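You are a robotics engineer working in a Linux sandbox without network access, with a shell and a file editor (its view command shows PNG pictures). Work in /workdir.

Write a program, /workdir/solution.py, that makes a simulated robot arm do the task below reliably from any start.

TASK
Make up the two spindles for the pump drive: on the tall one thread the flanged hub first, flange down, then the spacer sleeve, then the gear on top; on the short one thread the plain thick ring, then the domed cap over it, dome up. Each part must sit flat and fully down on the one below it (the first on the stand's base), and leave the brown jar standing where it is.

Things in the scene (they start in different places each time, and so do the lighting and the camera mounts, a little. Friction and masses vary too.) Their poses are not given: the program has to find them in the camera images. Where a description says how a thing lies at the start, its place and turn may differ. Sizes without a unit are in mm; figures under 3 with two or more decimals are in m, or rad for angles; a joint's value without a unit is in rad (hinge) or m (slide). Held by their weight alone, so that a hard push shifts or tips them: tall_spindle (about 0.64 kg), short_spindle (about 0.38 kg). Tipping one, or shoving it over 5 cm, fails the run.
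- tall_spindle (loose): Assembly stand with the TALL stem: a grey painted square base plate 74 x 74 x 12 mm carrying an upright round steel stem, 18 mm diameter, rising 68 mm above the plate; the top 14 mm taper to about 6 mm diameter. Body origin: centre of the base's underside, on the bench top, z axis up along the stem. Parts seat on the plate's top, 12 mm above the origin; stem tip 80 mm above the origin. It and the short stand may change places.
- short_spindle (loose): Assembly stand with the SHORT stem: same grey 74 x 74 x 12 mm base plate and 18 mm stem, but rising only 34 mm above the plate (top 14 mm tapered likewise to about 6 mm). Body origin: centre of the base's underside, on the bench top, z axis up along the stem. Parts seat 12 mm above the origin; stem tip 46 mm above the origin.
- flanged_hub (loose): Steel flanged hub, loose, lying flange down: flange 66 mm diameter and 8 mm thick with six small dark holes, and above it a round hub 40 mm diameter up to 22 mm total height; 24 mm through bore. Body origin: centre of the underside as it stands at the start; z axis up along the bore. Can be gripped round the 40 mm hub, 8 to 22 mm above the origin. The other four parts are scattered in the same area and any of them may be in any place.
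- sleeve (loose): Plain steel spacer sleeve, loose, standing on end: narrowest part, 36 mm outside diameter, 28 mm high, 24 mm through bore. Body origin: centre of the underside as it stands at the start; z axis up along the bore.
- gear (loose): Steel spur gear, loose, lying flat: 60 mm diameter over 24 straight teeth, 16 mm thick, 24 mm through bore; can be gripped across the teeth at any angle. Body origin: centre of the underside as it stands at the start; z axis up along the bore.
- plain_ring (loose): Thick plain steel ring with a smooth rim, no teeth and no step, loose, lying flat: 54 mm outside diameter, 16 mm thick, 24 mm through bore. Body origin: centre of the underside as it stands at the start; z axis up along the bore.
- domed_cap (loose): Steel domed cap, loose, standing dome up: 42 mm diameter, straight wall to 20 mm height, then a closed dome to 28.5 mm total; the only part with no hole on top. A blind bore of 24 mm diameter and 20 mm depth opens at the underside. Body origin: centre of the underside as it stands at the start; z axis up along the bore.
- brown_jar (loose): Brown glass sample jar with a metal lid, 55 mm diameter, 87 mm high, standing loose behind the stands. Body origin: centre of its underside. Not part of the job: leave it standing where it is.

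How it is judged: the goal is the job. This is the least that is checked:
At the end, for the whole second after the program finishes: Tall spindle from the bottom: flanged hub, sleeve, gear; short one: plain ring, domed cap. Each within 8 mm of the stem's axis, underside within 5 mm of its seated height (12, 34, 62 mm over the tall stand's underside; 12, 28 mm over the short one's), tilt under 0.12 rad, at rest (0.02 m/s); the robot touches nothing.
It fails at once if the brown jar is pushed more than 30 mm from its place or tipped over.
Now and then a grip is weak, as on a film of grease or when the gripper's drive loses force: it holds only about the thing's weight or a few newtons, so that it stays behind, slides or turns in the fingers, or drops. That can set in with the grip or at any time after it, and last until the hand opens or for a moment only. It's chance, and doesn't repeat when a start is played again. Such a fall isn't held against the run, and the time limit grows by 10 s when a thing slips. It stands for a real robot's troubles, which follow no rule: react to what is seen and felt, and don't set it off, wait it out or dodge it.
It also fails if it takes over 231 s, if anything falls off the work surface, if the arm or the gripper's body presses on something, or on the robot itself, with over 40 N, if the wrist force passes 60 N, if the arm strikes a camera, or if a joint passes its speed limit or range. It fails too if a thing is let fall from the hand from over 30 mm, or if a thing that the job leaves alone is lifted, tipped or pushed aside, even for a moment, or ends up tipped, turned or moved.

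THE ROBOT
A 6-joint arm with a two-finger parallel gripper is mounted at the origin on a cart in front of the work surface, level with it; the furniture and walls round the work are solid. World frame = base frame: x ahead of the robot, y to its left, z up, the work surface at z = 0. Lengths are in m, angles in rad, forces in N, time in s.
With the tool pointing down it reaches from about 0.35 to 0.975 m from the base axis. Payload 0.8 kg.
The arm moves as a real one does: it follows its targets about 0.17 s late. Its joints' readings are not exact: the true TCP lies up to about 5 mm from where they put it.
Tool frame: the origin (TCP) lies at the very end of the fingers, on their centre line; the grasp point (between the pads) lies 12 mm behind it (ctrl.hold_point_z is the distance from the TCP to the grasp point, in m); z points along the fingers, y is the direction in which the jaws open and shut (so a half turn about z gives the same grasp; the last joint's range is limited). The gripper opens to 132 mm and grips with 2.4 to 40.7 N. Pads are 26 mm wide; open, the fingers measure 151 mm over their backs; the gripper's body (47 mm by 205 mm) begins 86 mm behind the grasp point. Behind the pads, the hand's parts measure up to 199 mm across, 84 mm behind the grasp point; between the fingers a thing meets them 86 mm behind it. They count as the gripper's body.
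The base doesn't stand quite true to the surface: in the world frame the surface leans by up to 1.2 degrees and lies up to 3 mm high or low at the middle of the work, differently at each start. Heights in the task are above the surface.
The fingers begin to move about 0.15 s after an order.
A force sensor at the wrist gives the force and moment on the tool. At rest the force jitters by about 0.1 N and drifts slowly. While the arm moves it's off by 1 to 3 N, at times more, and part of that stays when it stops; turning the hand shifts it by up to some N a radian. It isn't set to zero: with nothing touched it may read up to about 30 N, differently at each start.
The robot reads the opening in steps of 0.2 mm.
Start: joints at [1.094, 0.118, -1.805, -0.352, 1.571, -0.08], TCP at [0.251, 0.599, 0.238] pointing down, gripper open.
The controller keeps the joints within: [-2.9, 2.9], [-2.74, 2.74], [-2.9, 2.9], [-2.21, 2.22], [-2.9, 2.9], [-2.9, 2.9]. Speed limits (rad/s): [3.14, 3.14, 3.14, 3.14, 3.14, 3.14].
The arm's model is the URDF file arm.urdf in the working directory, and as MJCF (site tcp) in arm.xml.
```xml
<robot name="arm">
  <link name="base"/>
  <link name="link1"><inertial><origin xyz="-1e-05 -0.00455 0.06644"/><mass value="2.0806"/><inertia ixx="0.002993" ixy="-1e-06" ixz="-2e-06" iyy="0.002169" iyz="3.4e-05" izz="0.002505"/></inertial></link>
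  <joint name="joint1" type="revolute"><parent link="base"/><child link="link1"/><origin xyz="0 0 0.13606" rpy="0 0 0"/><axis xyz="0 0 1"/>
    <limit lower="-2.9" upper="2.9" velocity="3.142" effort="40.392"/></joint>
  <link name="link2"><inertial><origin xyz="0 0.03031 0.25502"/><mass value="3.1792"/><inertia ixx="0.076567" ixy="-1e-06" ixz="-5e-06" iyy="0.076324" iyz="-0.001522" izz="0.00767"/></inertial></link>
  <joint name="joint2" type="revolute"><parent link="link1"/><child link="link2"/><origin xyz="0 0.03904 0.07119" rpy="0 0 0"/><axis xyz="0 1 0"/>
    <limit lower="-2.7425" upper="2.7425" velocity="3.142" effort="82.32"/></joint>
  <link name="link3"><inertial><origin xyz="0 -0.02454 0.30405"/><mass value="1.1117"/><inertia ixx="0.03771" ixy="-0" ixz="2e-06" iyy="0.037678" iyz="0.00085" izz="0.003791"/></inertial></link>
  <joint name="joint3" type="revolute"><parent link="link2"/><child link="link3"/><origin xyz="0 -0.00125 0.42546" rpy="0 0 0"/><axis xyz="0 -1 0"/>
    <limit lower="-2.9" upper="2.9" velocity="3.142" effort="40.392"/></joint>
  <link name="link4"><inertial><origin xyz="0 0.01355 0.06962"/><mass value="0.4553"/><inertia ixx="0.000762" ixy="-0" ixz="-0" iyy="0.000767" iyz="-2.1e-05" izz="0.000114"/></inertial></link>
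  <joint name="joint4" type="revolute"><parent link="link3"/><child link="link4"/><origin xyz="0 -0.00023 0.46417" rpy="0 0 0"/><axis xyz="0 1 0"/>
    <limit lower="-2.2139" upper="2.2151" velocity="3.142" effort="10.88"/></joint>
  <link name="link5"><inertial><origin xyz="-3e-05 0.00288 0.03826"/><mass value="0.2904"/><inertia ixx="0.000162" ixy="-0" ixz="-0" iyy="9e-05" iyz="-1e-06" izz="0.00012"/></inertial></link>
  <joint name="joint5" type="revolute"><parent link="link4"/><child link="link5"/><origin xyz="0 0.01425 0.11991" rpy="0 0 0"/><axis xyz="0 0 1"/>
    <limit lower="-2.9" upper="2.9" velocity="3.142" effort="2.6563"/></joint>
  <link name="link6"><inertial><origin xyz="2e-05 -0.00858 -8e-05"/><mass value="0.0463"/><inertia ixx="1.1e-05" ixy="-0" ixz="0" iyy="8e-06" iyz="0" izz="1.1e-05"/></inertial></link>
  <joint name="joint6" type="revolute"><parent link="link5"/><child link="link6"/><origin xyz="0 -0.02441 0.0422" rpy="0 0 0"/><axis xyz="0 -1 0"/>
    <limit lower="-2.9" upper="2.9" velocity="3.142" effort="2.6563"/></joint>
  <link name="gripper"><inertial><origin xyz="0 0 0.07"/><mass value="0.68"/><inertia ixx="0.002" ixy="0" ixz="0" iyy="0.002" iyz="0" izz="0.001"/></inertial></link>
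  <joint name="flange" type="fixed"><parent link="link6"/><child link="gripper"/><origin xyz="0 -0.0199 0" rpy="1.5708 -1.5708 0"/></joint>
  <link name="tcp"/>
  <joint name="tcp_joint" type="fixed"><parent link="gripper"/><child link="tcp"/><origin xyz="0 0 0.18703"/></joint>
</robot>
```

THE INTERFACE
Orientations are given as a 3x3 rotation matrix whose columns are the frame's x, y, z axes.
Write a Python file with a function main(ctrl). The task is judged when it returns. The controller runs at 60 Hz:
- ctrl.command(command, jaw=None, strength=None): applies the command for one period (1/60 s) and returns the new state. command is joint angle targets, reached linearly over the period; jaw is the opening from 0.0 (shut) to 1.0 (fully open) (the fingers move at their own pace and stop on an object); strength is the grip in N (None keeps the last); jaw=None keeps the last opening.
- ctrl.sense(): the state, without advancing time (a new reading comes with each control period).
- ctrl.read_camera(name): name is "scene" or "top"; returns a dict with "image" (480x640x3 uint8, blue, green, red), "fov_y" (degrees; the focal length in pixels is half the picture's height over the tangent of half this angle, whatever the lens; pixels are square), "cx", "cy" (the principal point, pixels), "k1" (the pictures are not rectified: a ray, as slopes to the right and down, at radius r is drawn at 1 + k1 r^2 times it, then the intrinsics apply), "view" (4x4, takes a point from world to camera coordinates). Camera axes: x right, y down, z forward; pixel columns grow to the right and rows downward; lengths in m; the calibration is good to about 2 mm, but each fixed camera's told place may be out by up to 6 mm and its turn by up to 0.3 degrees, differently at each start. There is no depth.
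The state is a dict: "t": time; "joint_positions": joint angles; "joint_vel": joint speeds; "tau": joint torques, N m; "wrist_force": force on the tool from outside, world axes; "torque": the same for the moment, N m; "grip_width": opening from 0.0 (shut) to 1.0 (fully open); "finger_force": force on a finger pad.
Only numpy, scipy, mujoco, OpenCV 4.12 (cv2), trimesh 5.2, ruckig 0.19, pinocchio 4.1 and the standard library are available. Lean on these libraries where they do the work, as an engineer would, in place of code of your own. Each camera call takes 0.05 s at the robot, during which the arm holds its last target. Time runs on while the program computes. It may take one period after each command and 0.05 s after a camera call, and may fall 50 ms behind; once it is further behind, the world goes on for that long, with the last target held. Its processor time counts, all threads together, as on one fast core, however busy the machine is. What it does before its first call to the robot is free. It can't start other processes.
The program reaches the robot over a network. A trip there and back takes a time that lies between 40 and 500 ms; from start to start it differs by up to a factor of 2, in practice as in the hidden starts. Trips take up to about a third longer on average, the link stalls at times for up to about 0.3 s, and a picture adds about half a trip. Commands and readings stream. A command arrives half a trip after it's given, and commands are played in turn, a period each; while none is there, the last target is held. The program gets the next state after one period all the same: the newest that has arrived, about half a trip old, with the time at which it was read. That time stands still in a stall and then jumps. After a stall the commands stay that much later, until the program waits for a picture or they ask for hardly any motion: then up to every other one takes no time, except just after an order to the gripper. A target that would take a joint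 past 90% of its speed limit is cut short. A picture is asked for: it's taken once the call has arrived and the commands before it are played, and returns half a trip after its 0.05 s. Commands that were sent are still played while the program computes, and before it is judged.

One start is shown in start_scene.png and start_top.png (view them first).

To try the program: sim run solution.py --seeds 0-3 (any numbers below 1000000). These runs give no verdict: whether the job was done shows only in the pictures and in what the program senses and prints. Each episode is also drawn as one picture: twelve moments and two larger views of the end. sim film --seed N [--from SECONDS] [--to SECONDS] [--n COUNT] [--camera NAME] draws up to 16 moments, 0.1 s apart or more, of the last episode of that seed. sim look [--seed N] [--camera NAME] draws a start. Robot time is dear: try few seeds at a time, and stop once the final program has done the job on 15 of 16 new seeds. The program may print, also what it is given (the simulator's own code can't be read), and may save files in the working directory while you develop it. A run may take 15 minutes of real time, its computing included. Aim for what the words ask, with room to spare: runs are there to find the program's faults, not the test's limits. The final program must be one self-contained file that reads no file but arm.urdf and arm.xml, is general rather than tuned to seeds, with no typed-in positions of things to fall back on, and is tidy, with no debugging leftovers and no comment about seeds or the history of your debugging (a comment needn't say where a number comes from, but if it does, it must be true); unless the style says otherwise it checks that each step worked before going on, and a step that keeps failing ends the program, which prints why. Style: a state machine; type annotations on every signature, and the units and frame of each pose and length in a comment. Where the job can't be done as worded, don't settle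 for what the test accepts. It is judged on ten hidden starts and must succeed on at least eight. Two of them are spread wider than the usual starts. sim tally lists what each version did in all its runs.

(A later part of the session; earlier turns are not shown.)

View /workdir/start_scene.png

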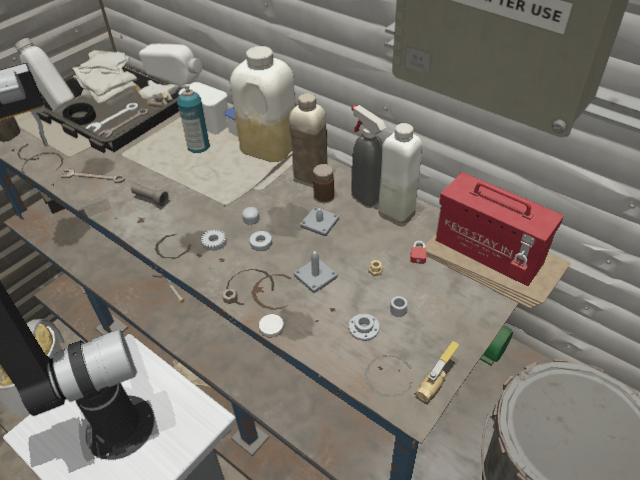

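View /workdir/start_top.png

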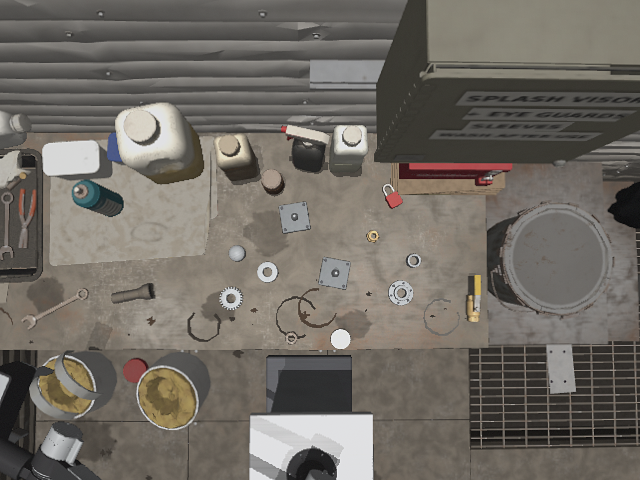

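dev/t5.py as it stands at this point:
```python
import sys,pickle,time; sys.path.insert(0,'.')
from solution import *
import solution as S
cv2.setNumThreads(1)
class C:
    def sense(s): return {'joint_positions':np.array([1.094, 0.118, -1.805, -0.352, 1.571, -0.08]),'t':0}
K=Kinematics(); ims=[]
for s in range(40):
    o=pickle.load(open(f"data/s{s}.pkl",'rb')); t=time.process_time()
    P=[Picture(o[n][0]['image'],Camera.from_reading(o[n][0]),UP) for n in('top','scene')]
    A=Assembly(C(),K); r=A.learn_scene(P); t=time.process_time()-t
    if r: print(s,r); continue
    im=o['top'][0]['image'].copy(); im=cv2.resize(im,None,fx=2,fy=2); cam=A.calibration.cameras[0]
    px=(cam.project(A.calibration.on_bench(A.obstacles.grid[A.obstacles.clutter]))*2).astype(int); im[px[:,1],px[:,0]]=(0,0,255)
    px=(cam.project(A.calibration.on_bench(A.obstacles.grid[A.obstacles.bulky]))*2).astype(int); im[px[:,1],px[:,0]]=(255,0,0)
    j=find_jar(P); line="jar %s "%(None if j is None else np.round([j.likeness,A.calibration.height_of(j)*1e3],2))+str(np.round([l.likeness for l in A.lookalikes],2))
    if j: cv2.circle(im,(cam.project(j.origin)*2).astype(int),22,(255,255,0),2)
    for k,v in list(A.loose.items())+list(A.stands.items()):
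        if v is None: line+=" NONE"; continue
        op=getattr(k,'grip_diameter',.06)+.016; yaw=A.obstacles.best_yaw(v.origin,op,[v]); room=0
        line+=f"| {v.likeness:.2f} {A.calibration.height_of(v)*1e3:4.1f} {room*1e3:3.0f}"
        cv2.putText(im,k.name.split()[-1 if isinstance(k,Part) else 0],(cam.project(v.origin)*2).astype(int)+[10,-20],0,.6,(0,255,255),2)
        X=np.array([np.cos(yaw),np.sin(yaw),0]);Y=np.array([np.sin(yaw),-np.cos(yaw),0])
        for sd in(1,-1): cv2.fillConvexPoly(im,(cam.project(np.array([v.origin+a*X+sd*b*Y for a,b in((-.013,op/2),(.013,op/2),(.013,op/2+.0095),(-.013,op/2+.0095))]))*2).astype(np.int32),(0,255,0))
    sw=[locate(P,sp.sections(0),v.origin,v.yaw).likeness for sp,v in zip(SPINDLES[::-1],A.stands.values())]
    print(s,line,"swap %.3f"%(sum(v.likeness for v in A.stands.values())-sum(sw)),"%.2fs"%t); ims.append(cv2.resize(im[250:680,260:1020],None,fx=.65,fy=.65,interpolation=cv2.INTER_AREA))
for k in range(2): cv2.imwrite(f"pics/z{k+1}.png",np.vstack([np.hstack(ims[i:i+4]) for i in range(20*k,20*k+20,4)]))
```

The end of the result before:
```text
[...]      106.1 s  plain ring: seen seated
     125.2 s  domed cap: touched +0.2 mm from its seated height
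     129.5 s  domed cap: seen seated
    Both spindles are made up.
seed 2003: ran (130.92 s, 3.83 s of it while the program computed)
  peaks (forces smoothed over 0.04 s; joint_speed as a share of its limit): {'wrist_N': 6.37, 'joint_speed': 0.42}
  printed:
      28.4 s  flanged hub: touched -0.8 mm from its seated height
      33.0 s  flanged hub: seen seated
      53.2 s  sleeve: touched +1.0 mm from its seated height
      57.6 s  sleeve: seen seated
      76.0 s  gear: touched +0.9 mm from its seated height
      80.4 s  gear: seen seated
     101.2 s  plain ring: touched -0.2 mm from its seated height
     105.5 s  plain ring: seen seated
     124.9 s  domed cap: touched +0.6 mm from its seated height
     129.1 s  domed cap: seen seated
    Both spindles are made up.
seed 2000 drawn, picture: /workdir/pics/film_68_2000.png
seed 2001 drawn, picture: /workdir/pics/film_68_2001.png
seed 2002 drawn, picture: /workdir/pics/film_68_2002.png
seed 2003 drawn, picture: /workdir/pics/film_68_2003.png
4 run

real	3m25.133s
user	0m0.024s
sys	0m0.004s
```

```bash
cd /workdir; sim run solution.py --seeds 2004-2015 > final.txt; grep -v -E "seen seated|touched [-+][01]\.|printed|drawn" final.txt; grep -c "seen seated" final.txt; grep drawn final.txt | head -1
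```

```text
seed 2004: ran (141.44 s, 3.77 s of it while the program computed)
  peaks (forces smoothed over 0.04 s; joint_speed as a share of its limit): {'wrist_N': 6.14, 'joint_speed': 0.26}
     134.9 s  domed cap: touched +3.9 mm from its seated height
    Both spindles are made up.
seed 2005: ran (144.53 s, 3.82 s of it while the program computed)
  peaks (forces smoothed over 0.04 s; joint_speed as a share of its limit): {'wrist_N': 6.57, 'joint_speed': 0.39}
      82.5 s  gear: touched +3.0 mm from its seated height
    Both spindles are made up.
seed 2006: ran (144.78 s, 3.75 s of it while the program computed)
  peaks (forces smoothed over 0.04 s; joint_speed as a share of its limit): {'wrist_N': 5.89, 'joint_speed': 0.3}
     138.1 s  domed cap: touched +3.0 mm from its seated height
    Both spindles are made up.
seed 2007: ran (144.1 s, 3.83 s of it while the program computed)
  peaks (forces smoothed over 0.04 s; joint_speed as a share of its limit): {'wrist_N': 6.33, 'joint_speed': 0.29}
    Both spindles are made up.
seed 2008: ran (137.07 s, 3.57 s of it while the program computed)
  peaks (forces smoothed over 0.04 s; joint_speed as a share of its limit): {'wrist_N': 5.82, 'joint_speed': 0.39}
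    Both spindles are made up.
seed 2009: ran (136.59 s, 3.77 s of it while the program computed)
  peaks (forces smoothed over 0.04 s; joint_speed as a share of its limit): {'wrist_N': 6.04, 'joint_speed': 0.31}
    Both spindles are made up.
seed 2010: ran (148.11 s, 3.65 s of it while the program computed)
  peaks (forces smoothed over 0.04 s; joint_speed as a share of its limit): {'wrist_N': 6.6, 'joint_speed': 0.41}
    Both spindles are made up.
seed 2011: ran (143.14 s, 4.25 s of it while the program computed)
  peaks (forces smoothed over 0.04 s; joint_speed as a share of its limit): {'wrist_N': 6.41, 'joint_speed': 0.34}
    Both spindles are made up.
seed 2012: ran (135.47 s, 3.82 s of it while the program computed)
  peaks (forces smoothed over 0.04 s; joint_speed as a share of its limit): {'wrist_N': 6.32, 'joint_speed': 0.29}
    Both spindles are made up.
seed 2013: ran (139.79 s, 3.9 s of it while the program computed)
  peaks (forces smoothed over 0.04 s; joint_speed as a share of its limit): {'wrist_N': 6.25, 'joint_speed': 0.29}
    Both spindles are made up.
seed 2014: ran (134.63 s, 3.62 s of it while the program computed)
  peaks (forces smoothed over 0.04 s; joint_speed as a share of its limit): {'wrist_N': 5.45, 'joint_speed': 0.33}
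    Both spindles are made up.
seed 2015: ran (153.39 s, 4.1 s of it while the program computed)
  peaks (forces smoothed over 0.04 s; joint_speed as a share of its limit): {'wrist_N': 6.77, 'joint_speed': 0.38}
      43.2 s  sleeve: the grip is weak
    Both spindles are made up.
12 run
60
seed 2004 drawn, picture: /workdir/pics/film_80_2004.png
```

```bash
cd /workdir; python - <<'E'
import cv2,glob,numpy as np
T=[]
for s in range(2000,2016):
    im=cv2.imread(glob.glob(f"pics/film_*_{s}.png")[0]); a=im[675+165:675+300,215:395]; b=im[675+150:675+285,600+215:600+395]
    t=cv2.resize(np.hstack([a,b]),None,fx=2.7,fy=2.7,interpolation=cv2.INTER_CUBIC); cv2.putText(t,str(s),(5,20),0,.7,(0,255,255),2); T.append(t)
for k in range(2): cv2.imwrite(f"pics/z{k+1}.png",np.vstack([np.hstack(T[i:i+2]) for i in range(8*k,8*k+8,2)]))
E
sim tally | tail -30; grep -h touched final.txt | sed 's/.*touched //; s/ mm.*//' | sort -g | sed -n '1p;$p'; grep -n -i -E "seed|debug|open\(" solution.py
```

View /workdir/pics/z1.png

View /workdir/pics/z2.png

```text
version 1, dev/cap.py: 4 runs, on seeds 0-3; peak wrist force 3 N, highest fall 0 mm, largest shift of a thing to be left alone 0 mm
version 2, dev/arm1.py: 1 runs, on seeds 0; peak wrist force 27 N, highest fall 0 mm, largest shift of a thing to be left alone 0 mm
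version 3, dev/cap.py: 36 runs, on seeds 4-39; peak wrist force 3 N, highest fall 0 mm, largest shift of a thing to be left alone 0 mm
version 4, dev/arm2.py: 3 runs, on seeds 1-3; peak wrist force 22 N, highest fall 0 mm, largest shift of a thing to be left alone 0 mm
version 5, dev/run.py: 14 runs, on seeds 0-4,100-107; peak wrist force 8 N, highest fall 1 mm, largest shift of a thing to be left alone 0 mm
version 6, dev/drop.py: 4 runs, on seeds 5-8; peak wrist force 10 N, highest fall 72 mm, largest shift of a thing to be left alone 0 mm
version 7, dev/fault.py: 2 runs, on seeds 38-39; peak wrist force 11 N, highest fall 45 mm, largest shift of a thing to be left alone 0 mm
version 8, solution.py as it stands: 16 runs, on seeds 2000-2015; peak wrist force 7 N, highest fall 1 mm, largest shift of a thing to be left alone 0 mm
-1.0
+3.9
```

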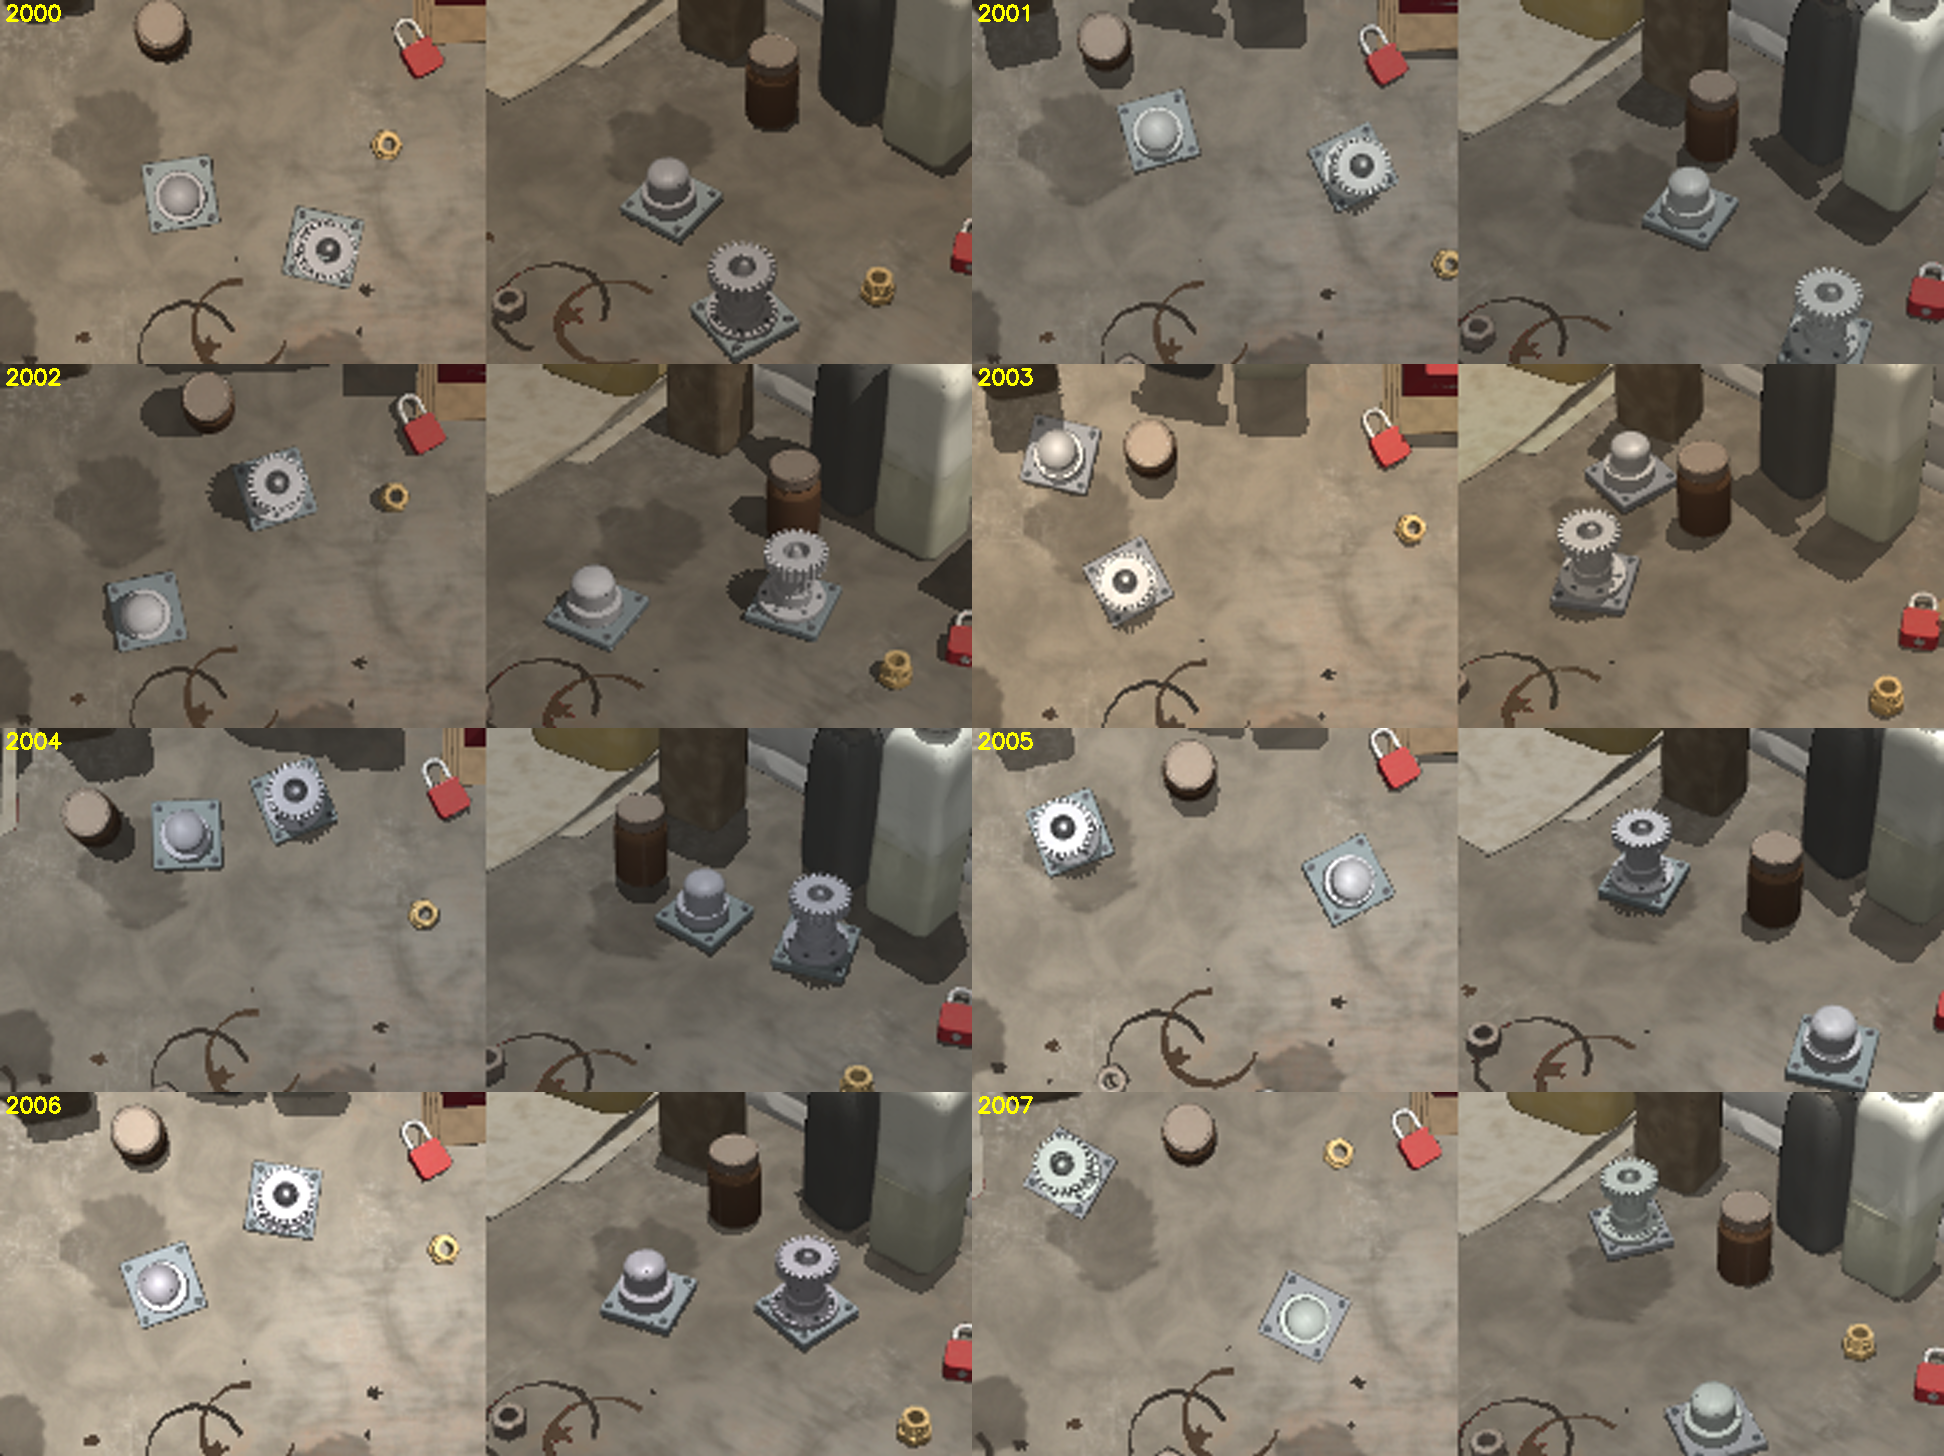

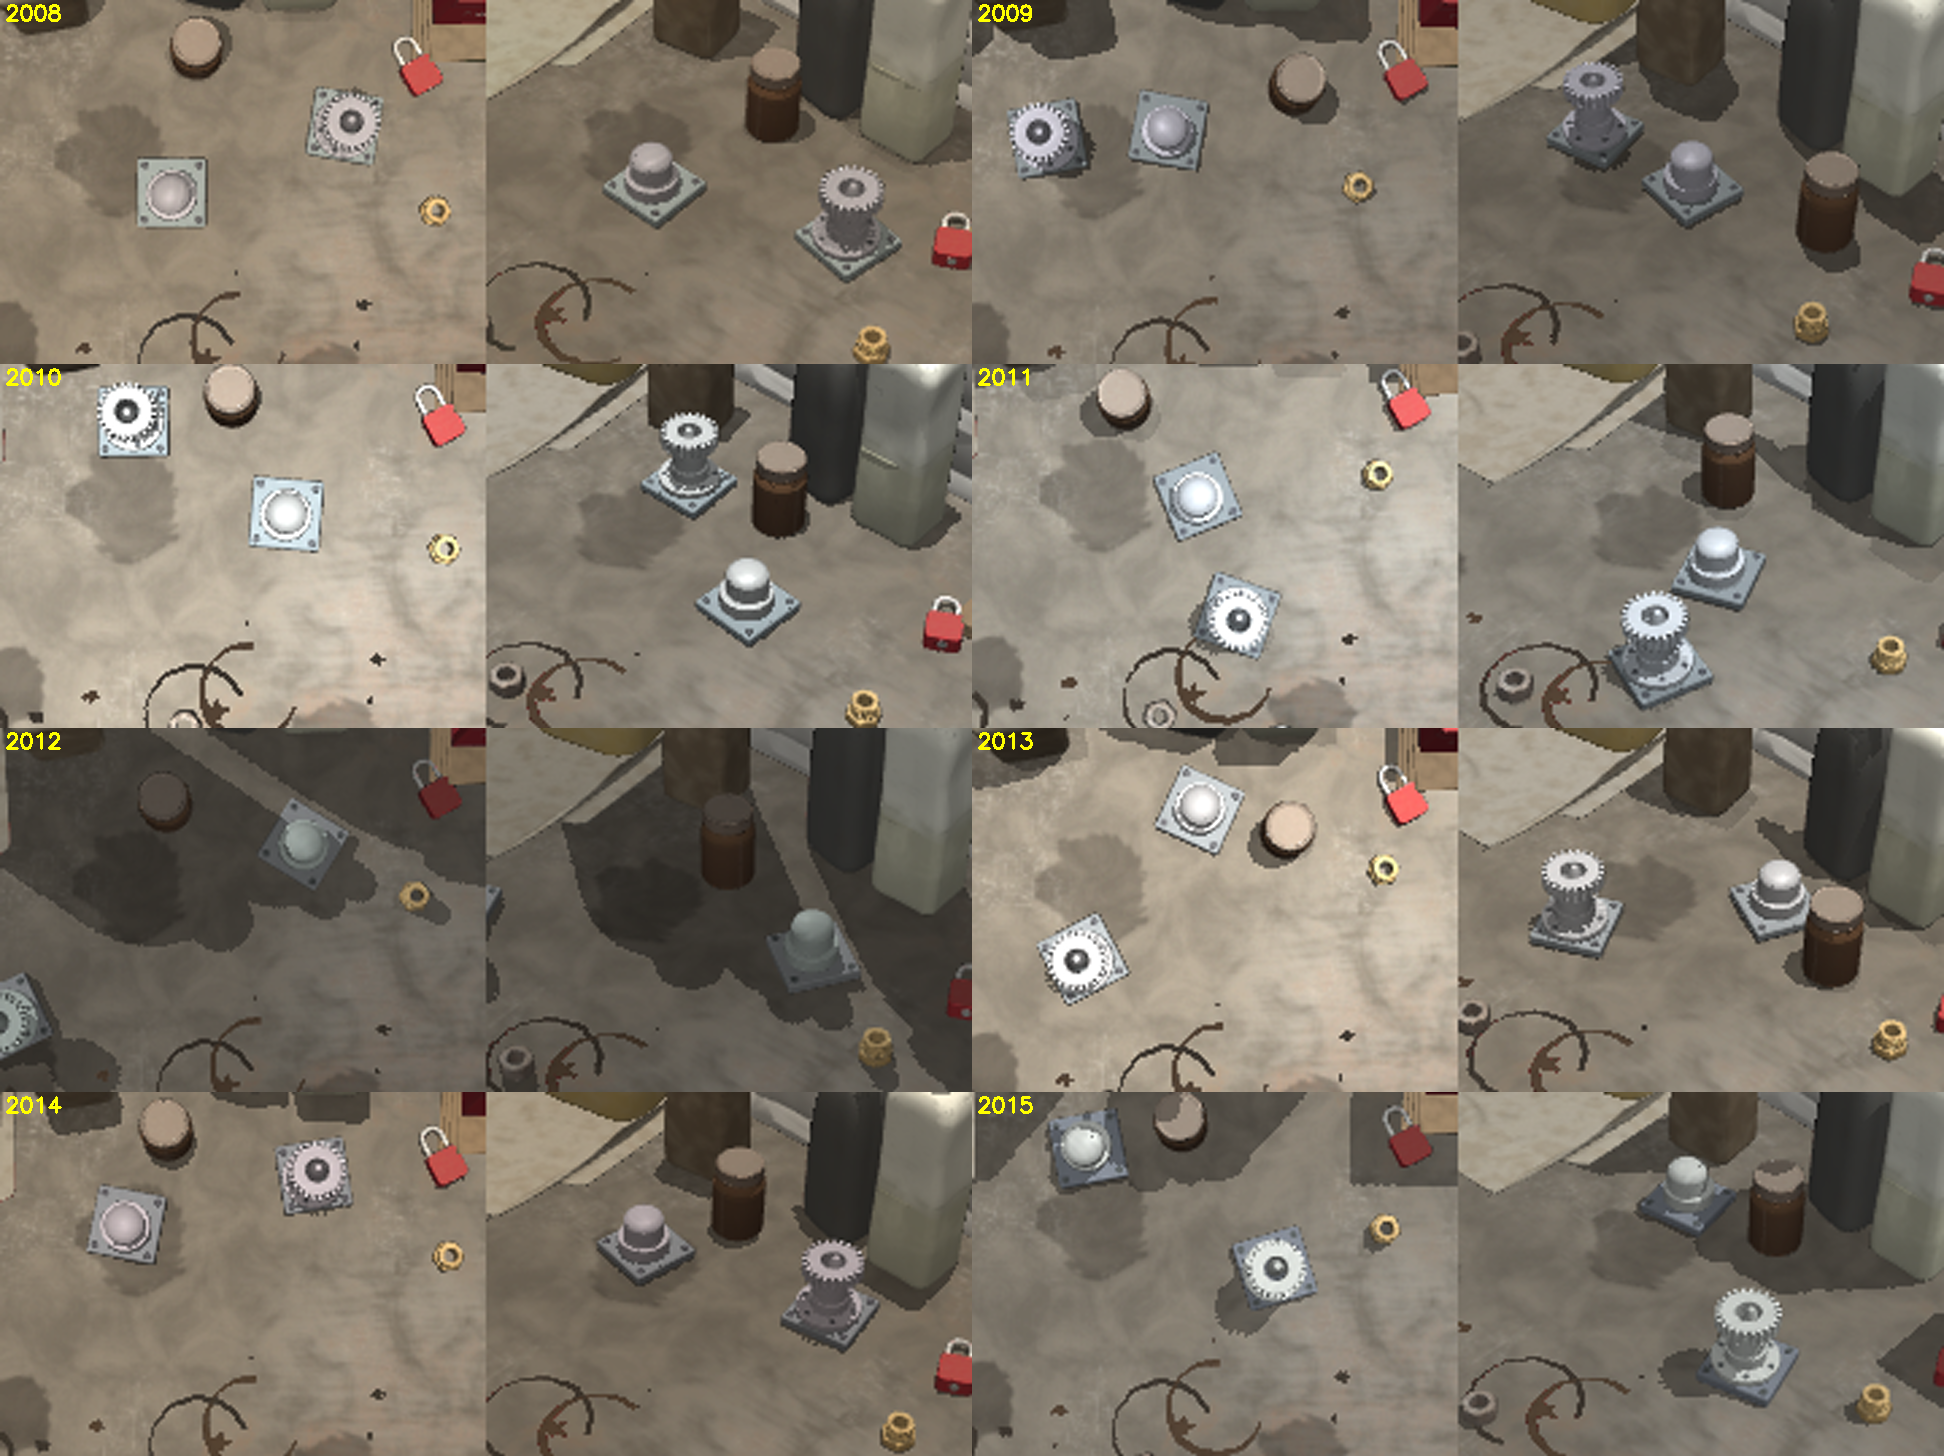

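```bash
cd /workdir; python -c "
import cv2,glob
im=cv2.imread(glob.glob('pics/film_*_2012.png')[0]); cv2.imwrite('pics/z1.png',cv2.convertScaleAbs(cv2.resize(im[820:960,760:960],None,fx=5,fy=5,interpolation=2),alpha=1.8))"; rm -rf __pycache__; sim tally solution.py
```

View /workdir/pics/z1.png

```text
version 1, dev/cap.py: 4 runs, on seeds 0-3; peak wrist force 3 N, highest fall 0 mm, largest shift of a thing to be left alone 0 mm
version 2, dev/arm1.py: 1 runs, on seeds 0; peak wrist force 27 N, highest fall 0 mm, largest shift of a thing to be left alone 0 mm
version 3, dev/cap.py: 36 runs, on seeds 4-39; peak wrist force 3 N, highest fall 0 mm, largest shift of a thing to be left alone 0 mm
version 4, dev/arm2.py: 3 runs, on seeds 1-3; peak wrist force 22 N, highest fall 0 mm, largest shift of a thing to be left alone 0 mm
version 5, dev/run.py: 14 runs, on seeds 0-4,100-107; peak wrist force 8 N, highest fall 1 mm, largest shift of a thing to be left alone 0 mm
version 6, dev/drop.py: 4 runs, on seeds 5-8; peak wrist force 10 N, highest fall 72 mm, largest shift of a thing to be left alone 0 mm
version 7, dev/fault.py: 2 runs, on seeds 38-39; peak wrist force 11 N, highest fall 45 mm, largest shift of a thing to be left alone 0 mm
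version 8, solution.py as it stands: 16 runs, on seeds 2000-2015; peak wrist force 7 N, highest fall 1 mm, largest shift of a thing to be left alone 0 mm
```

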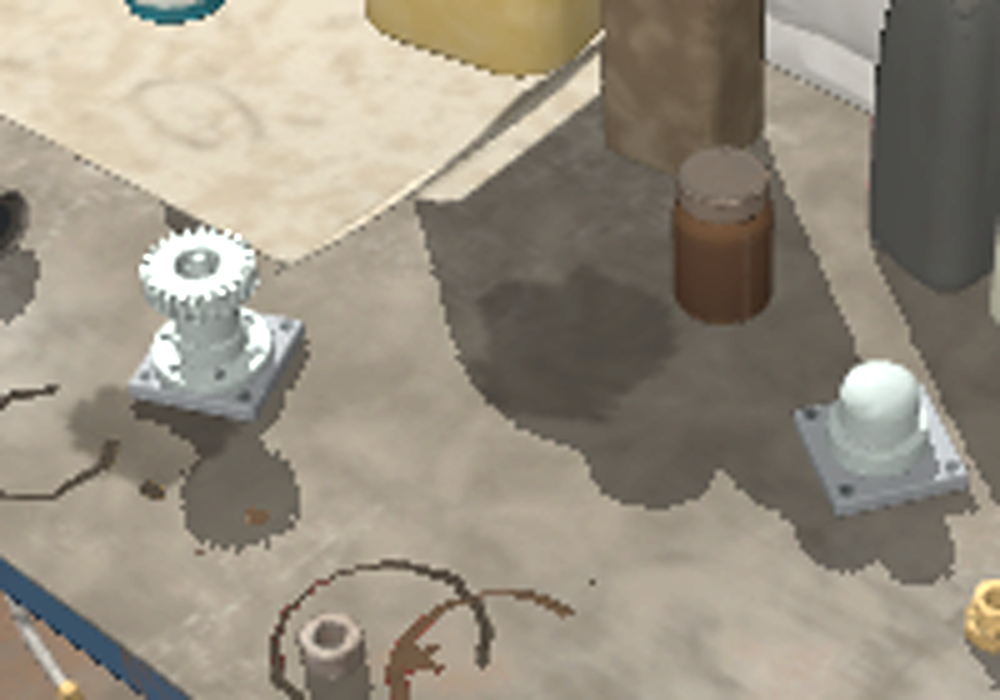

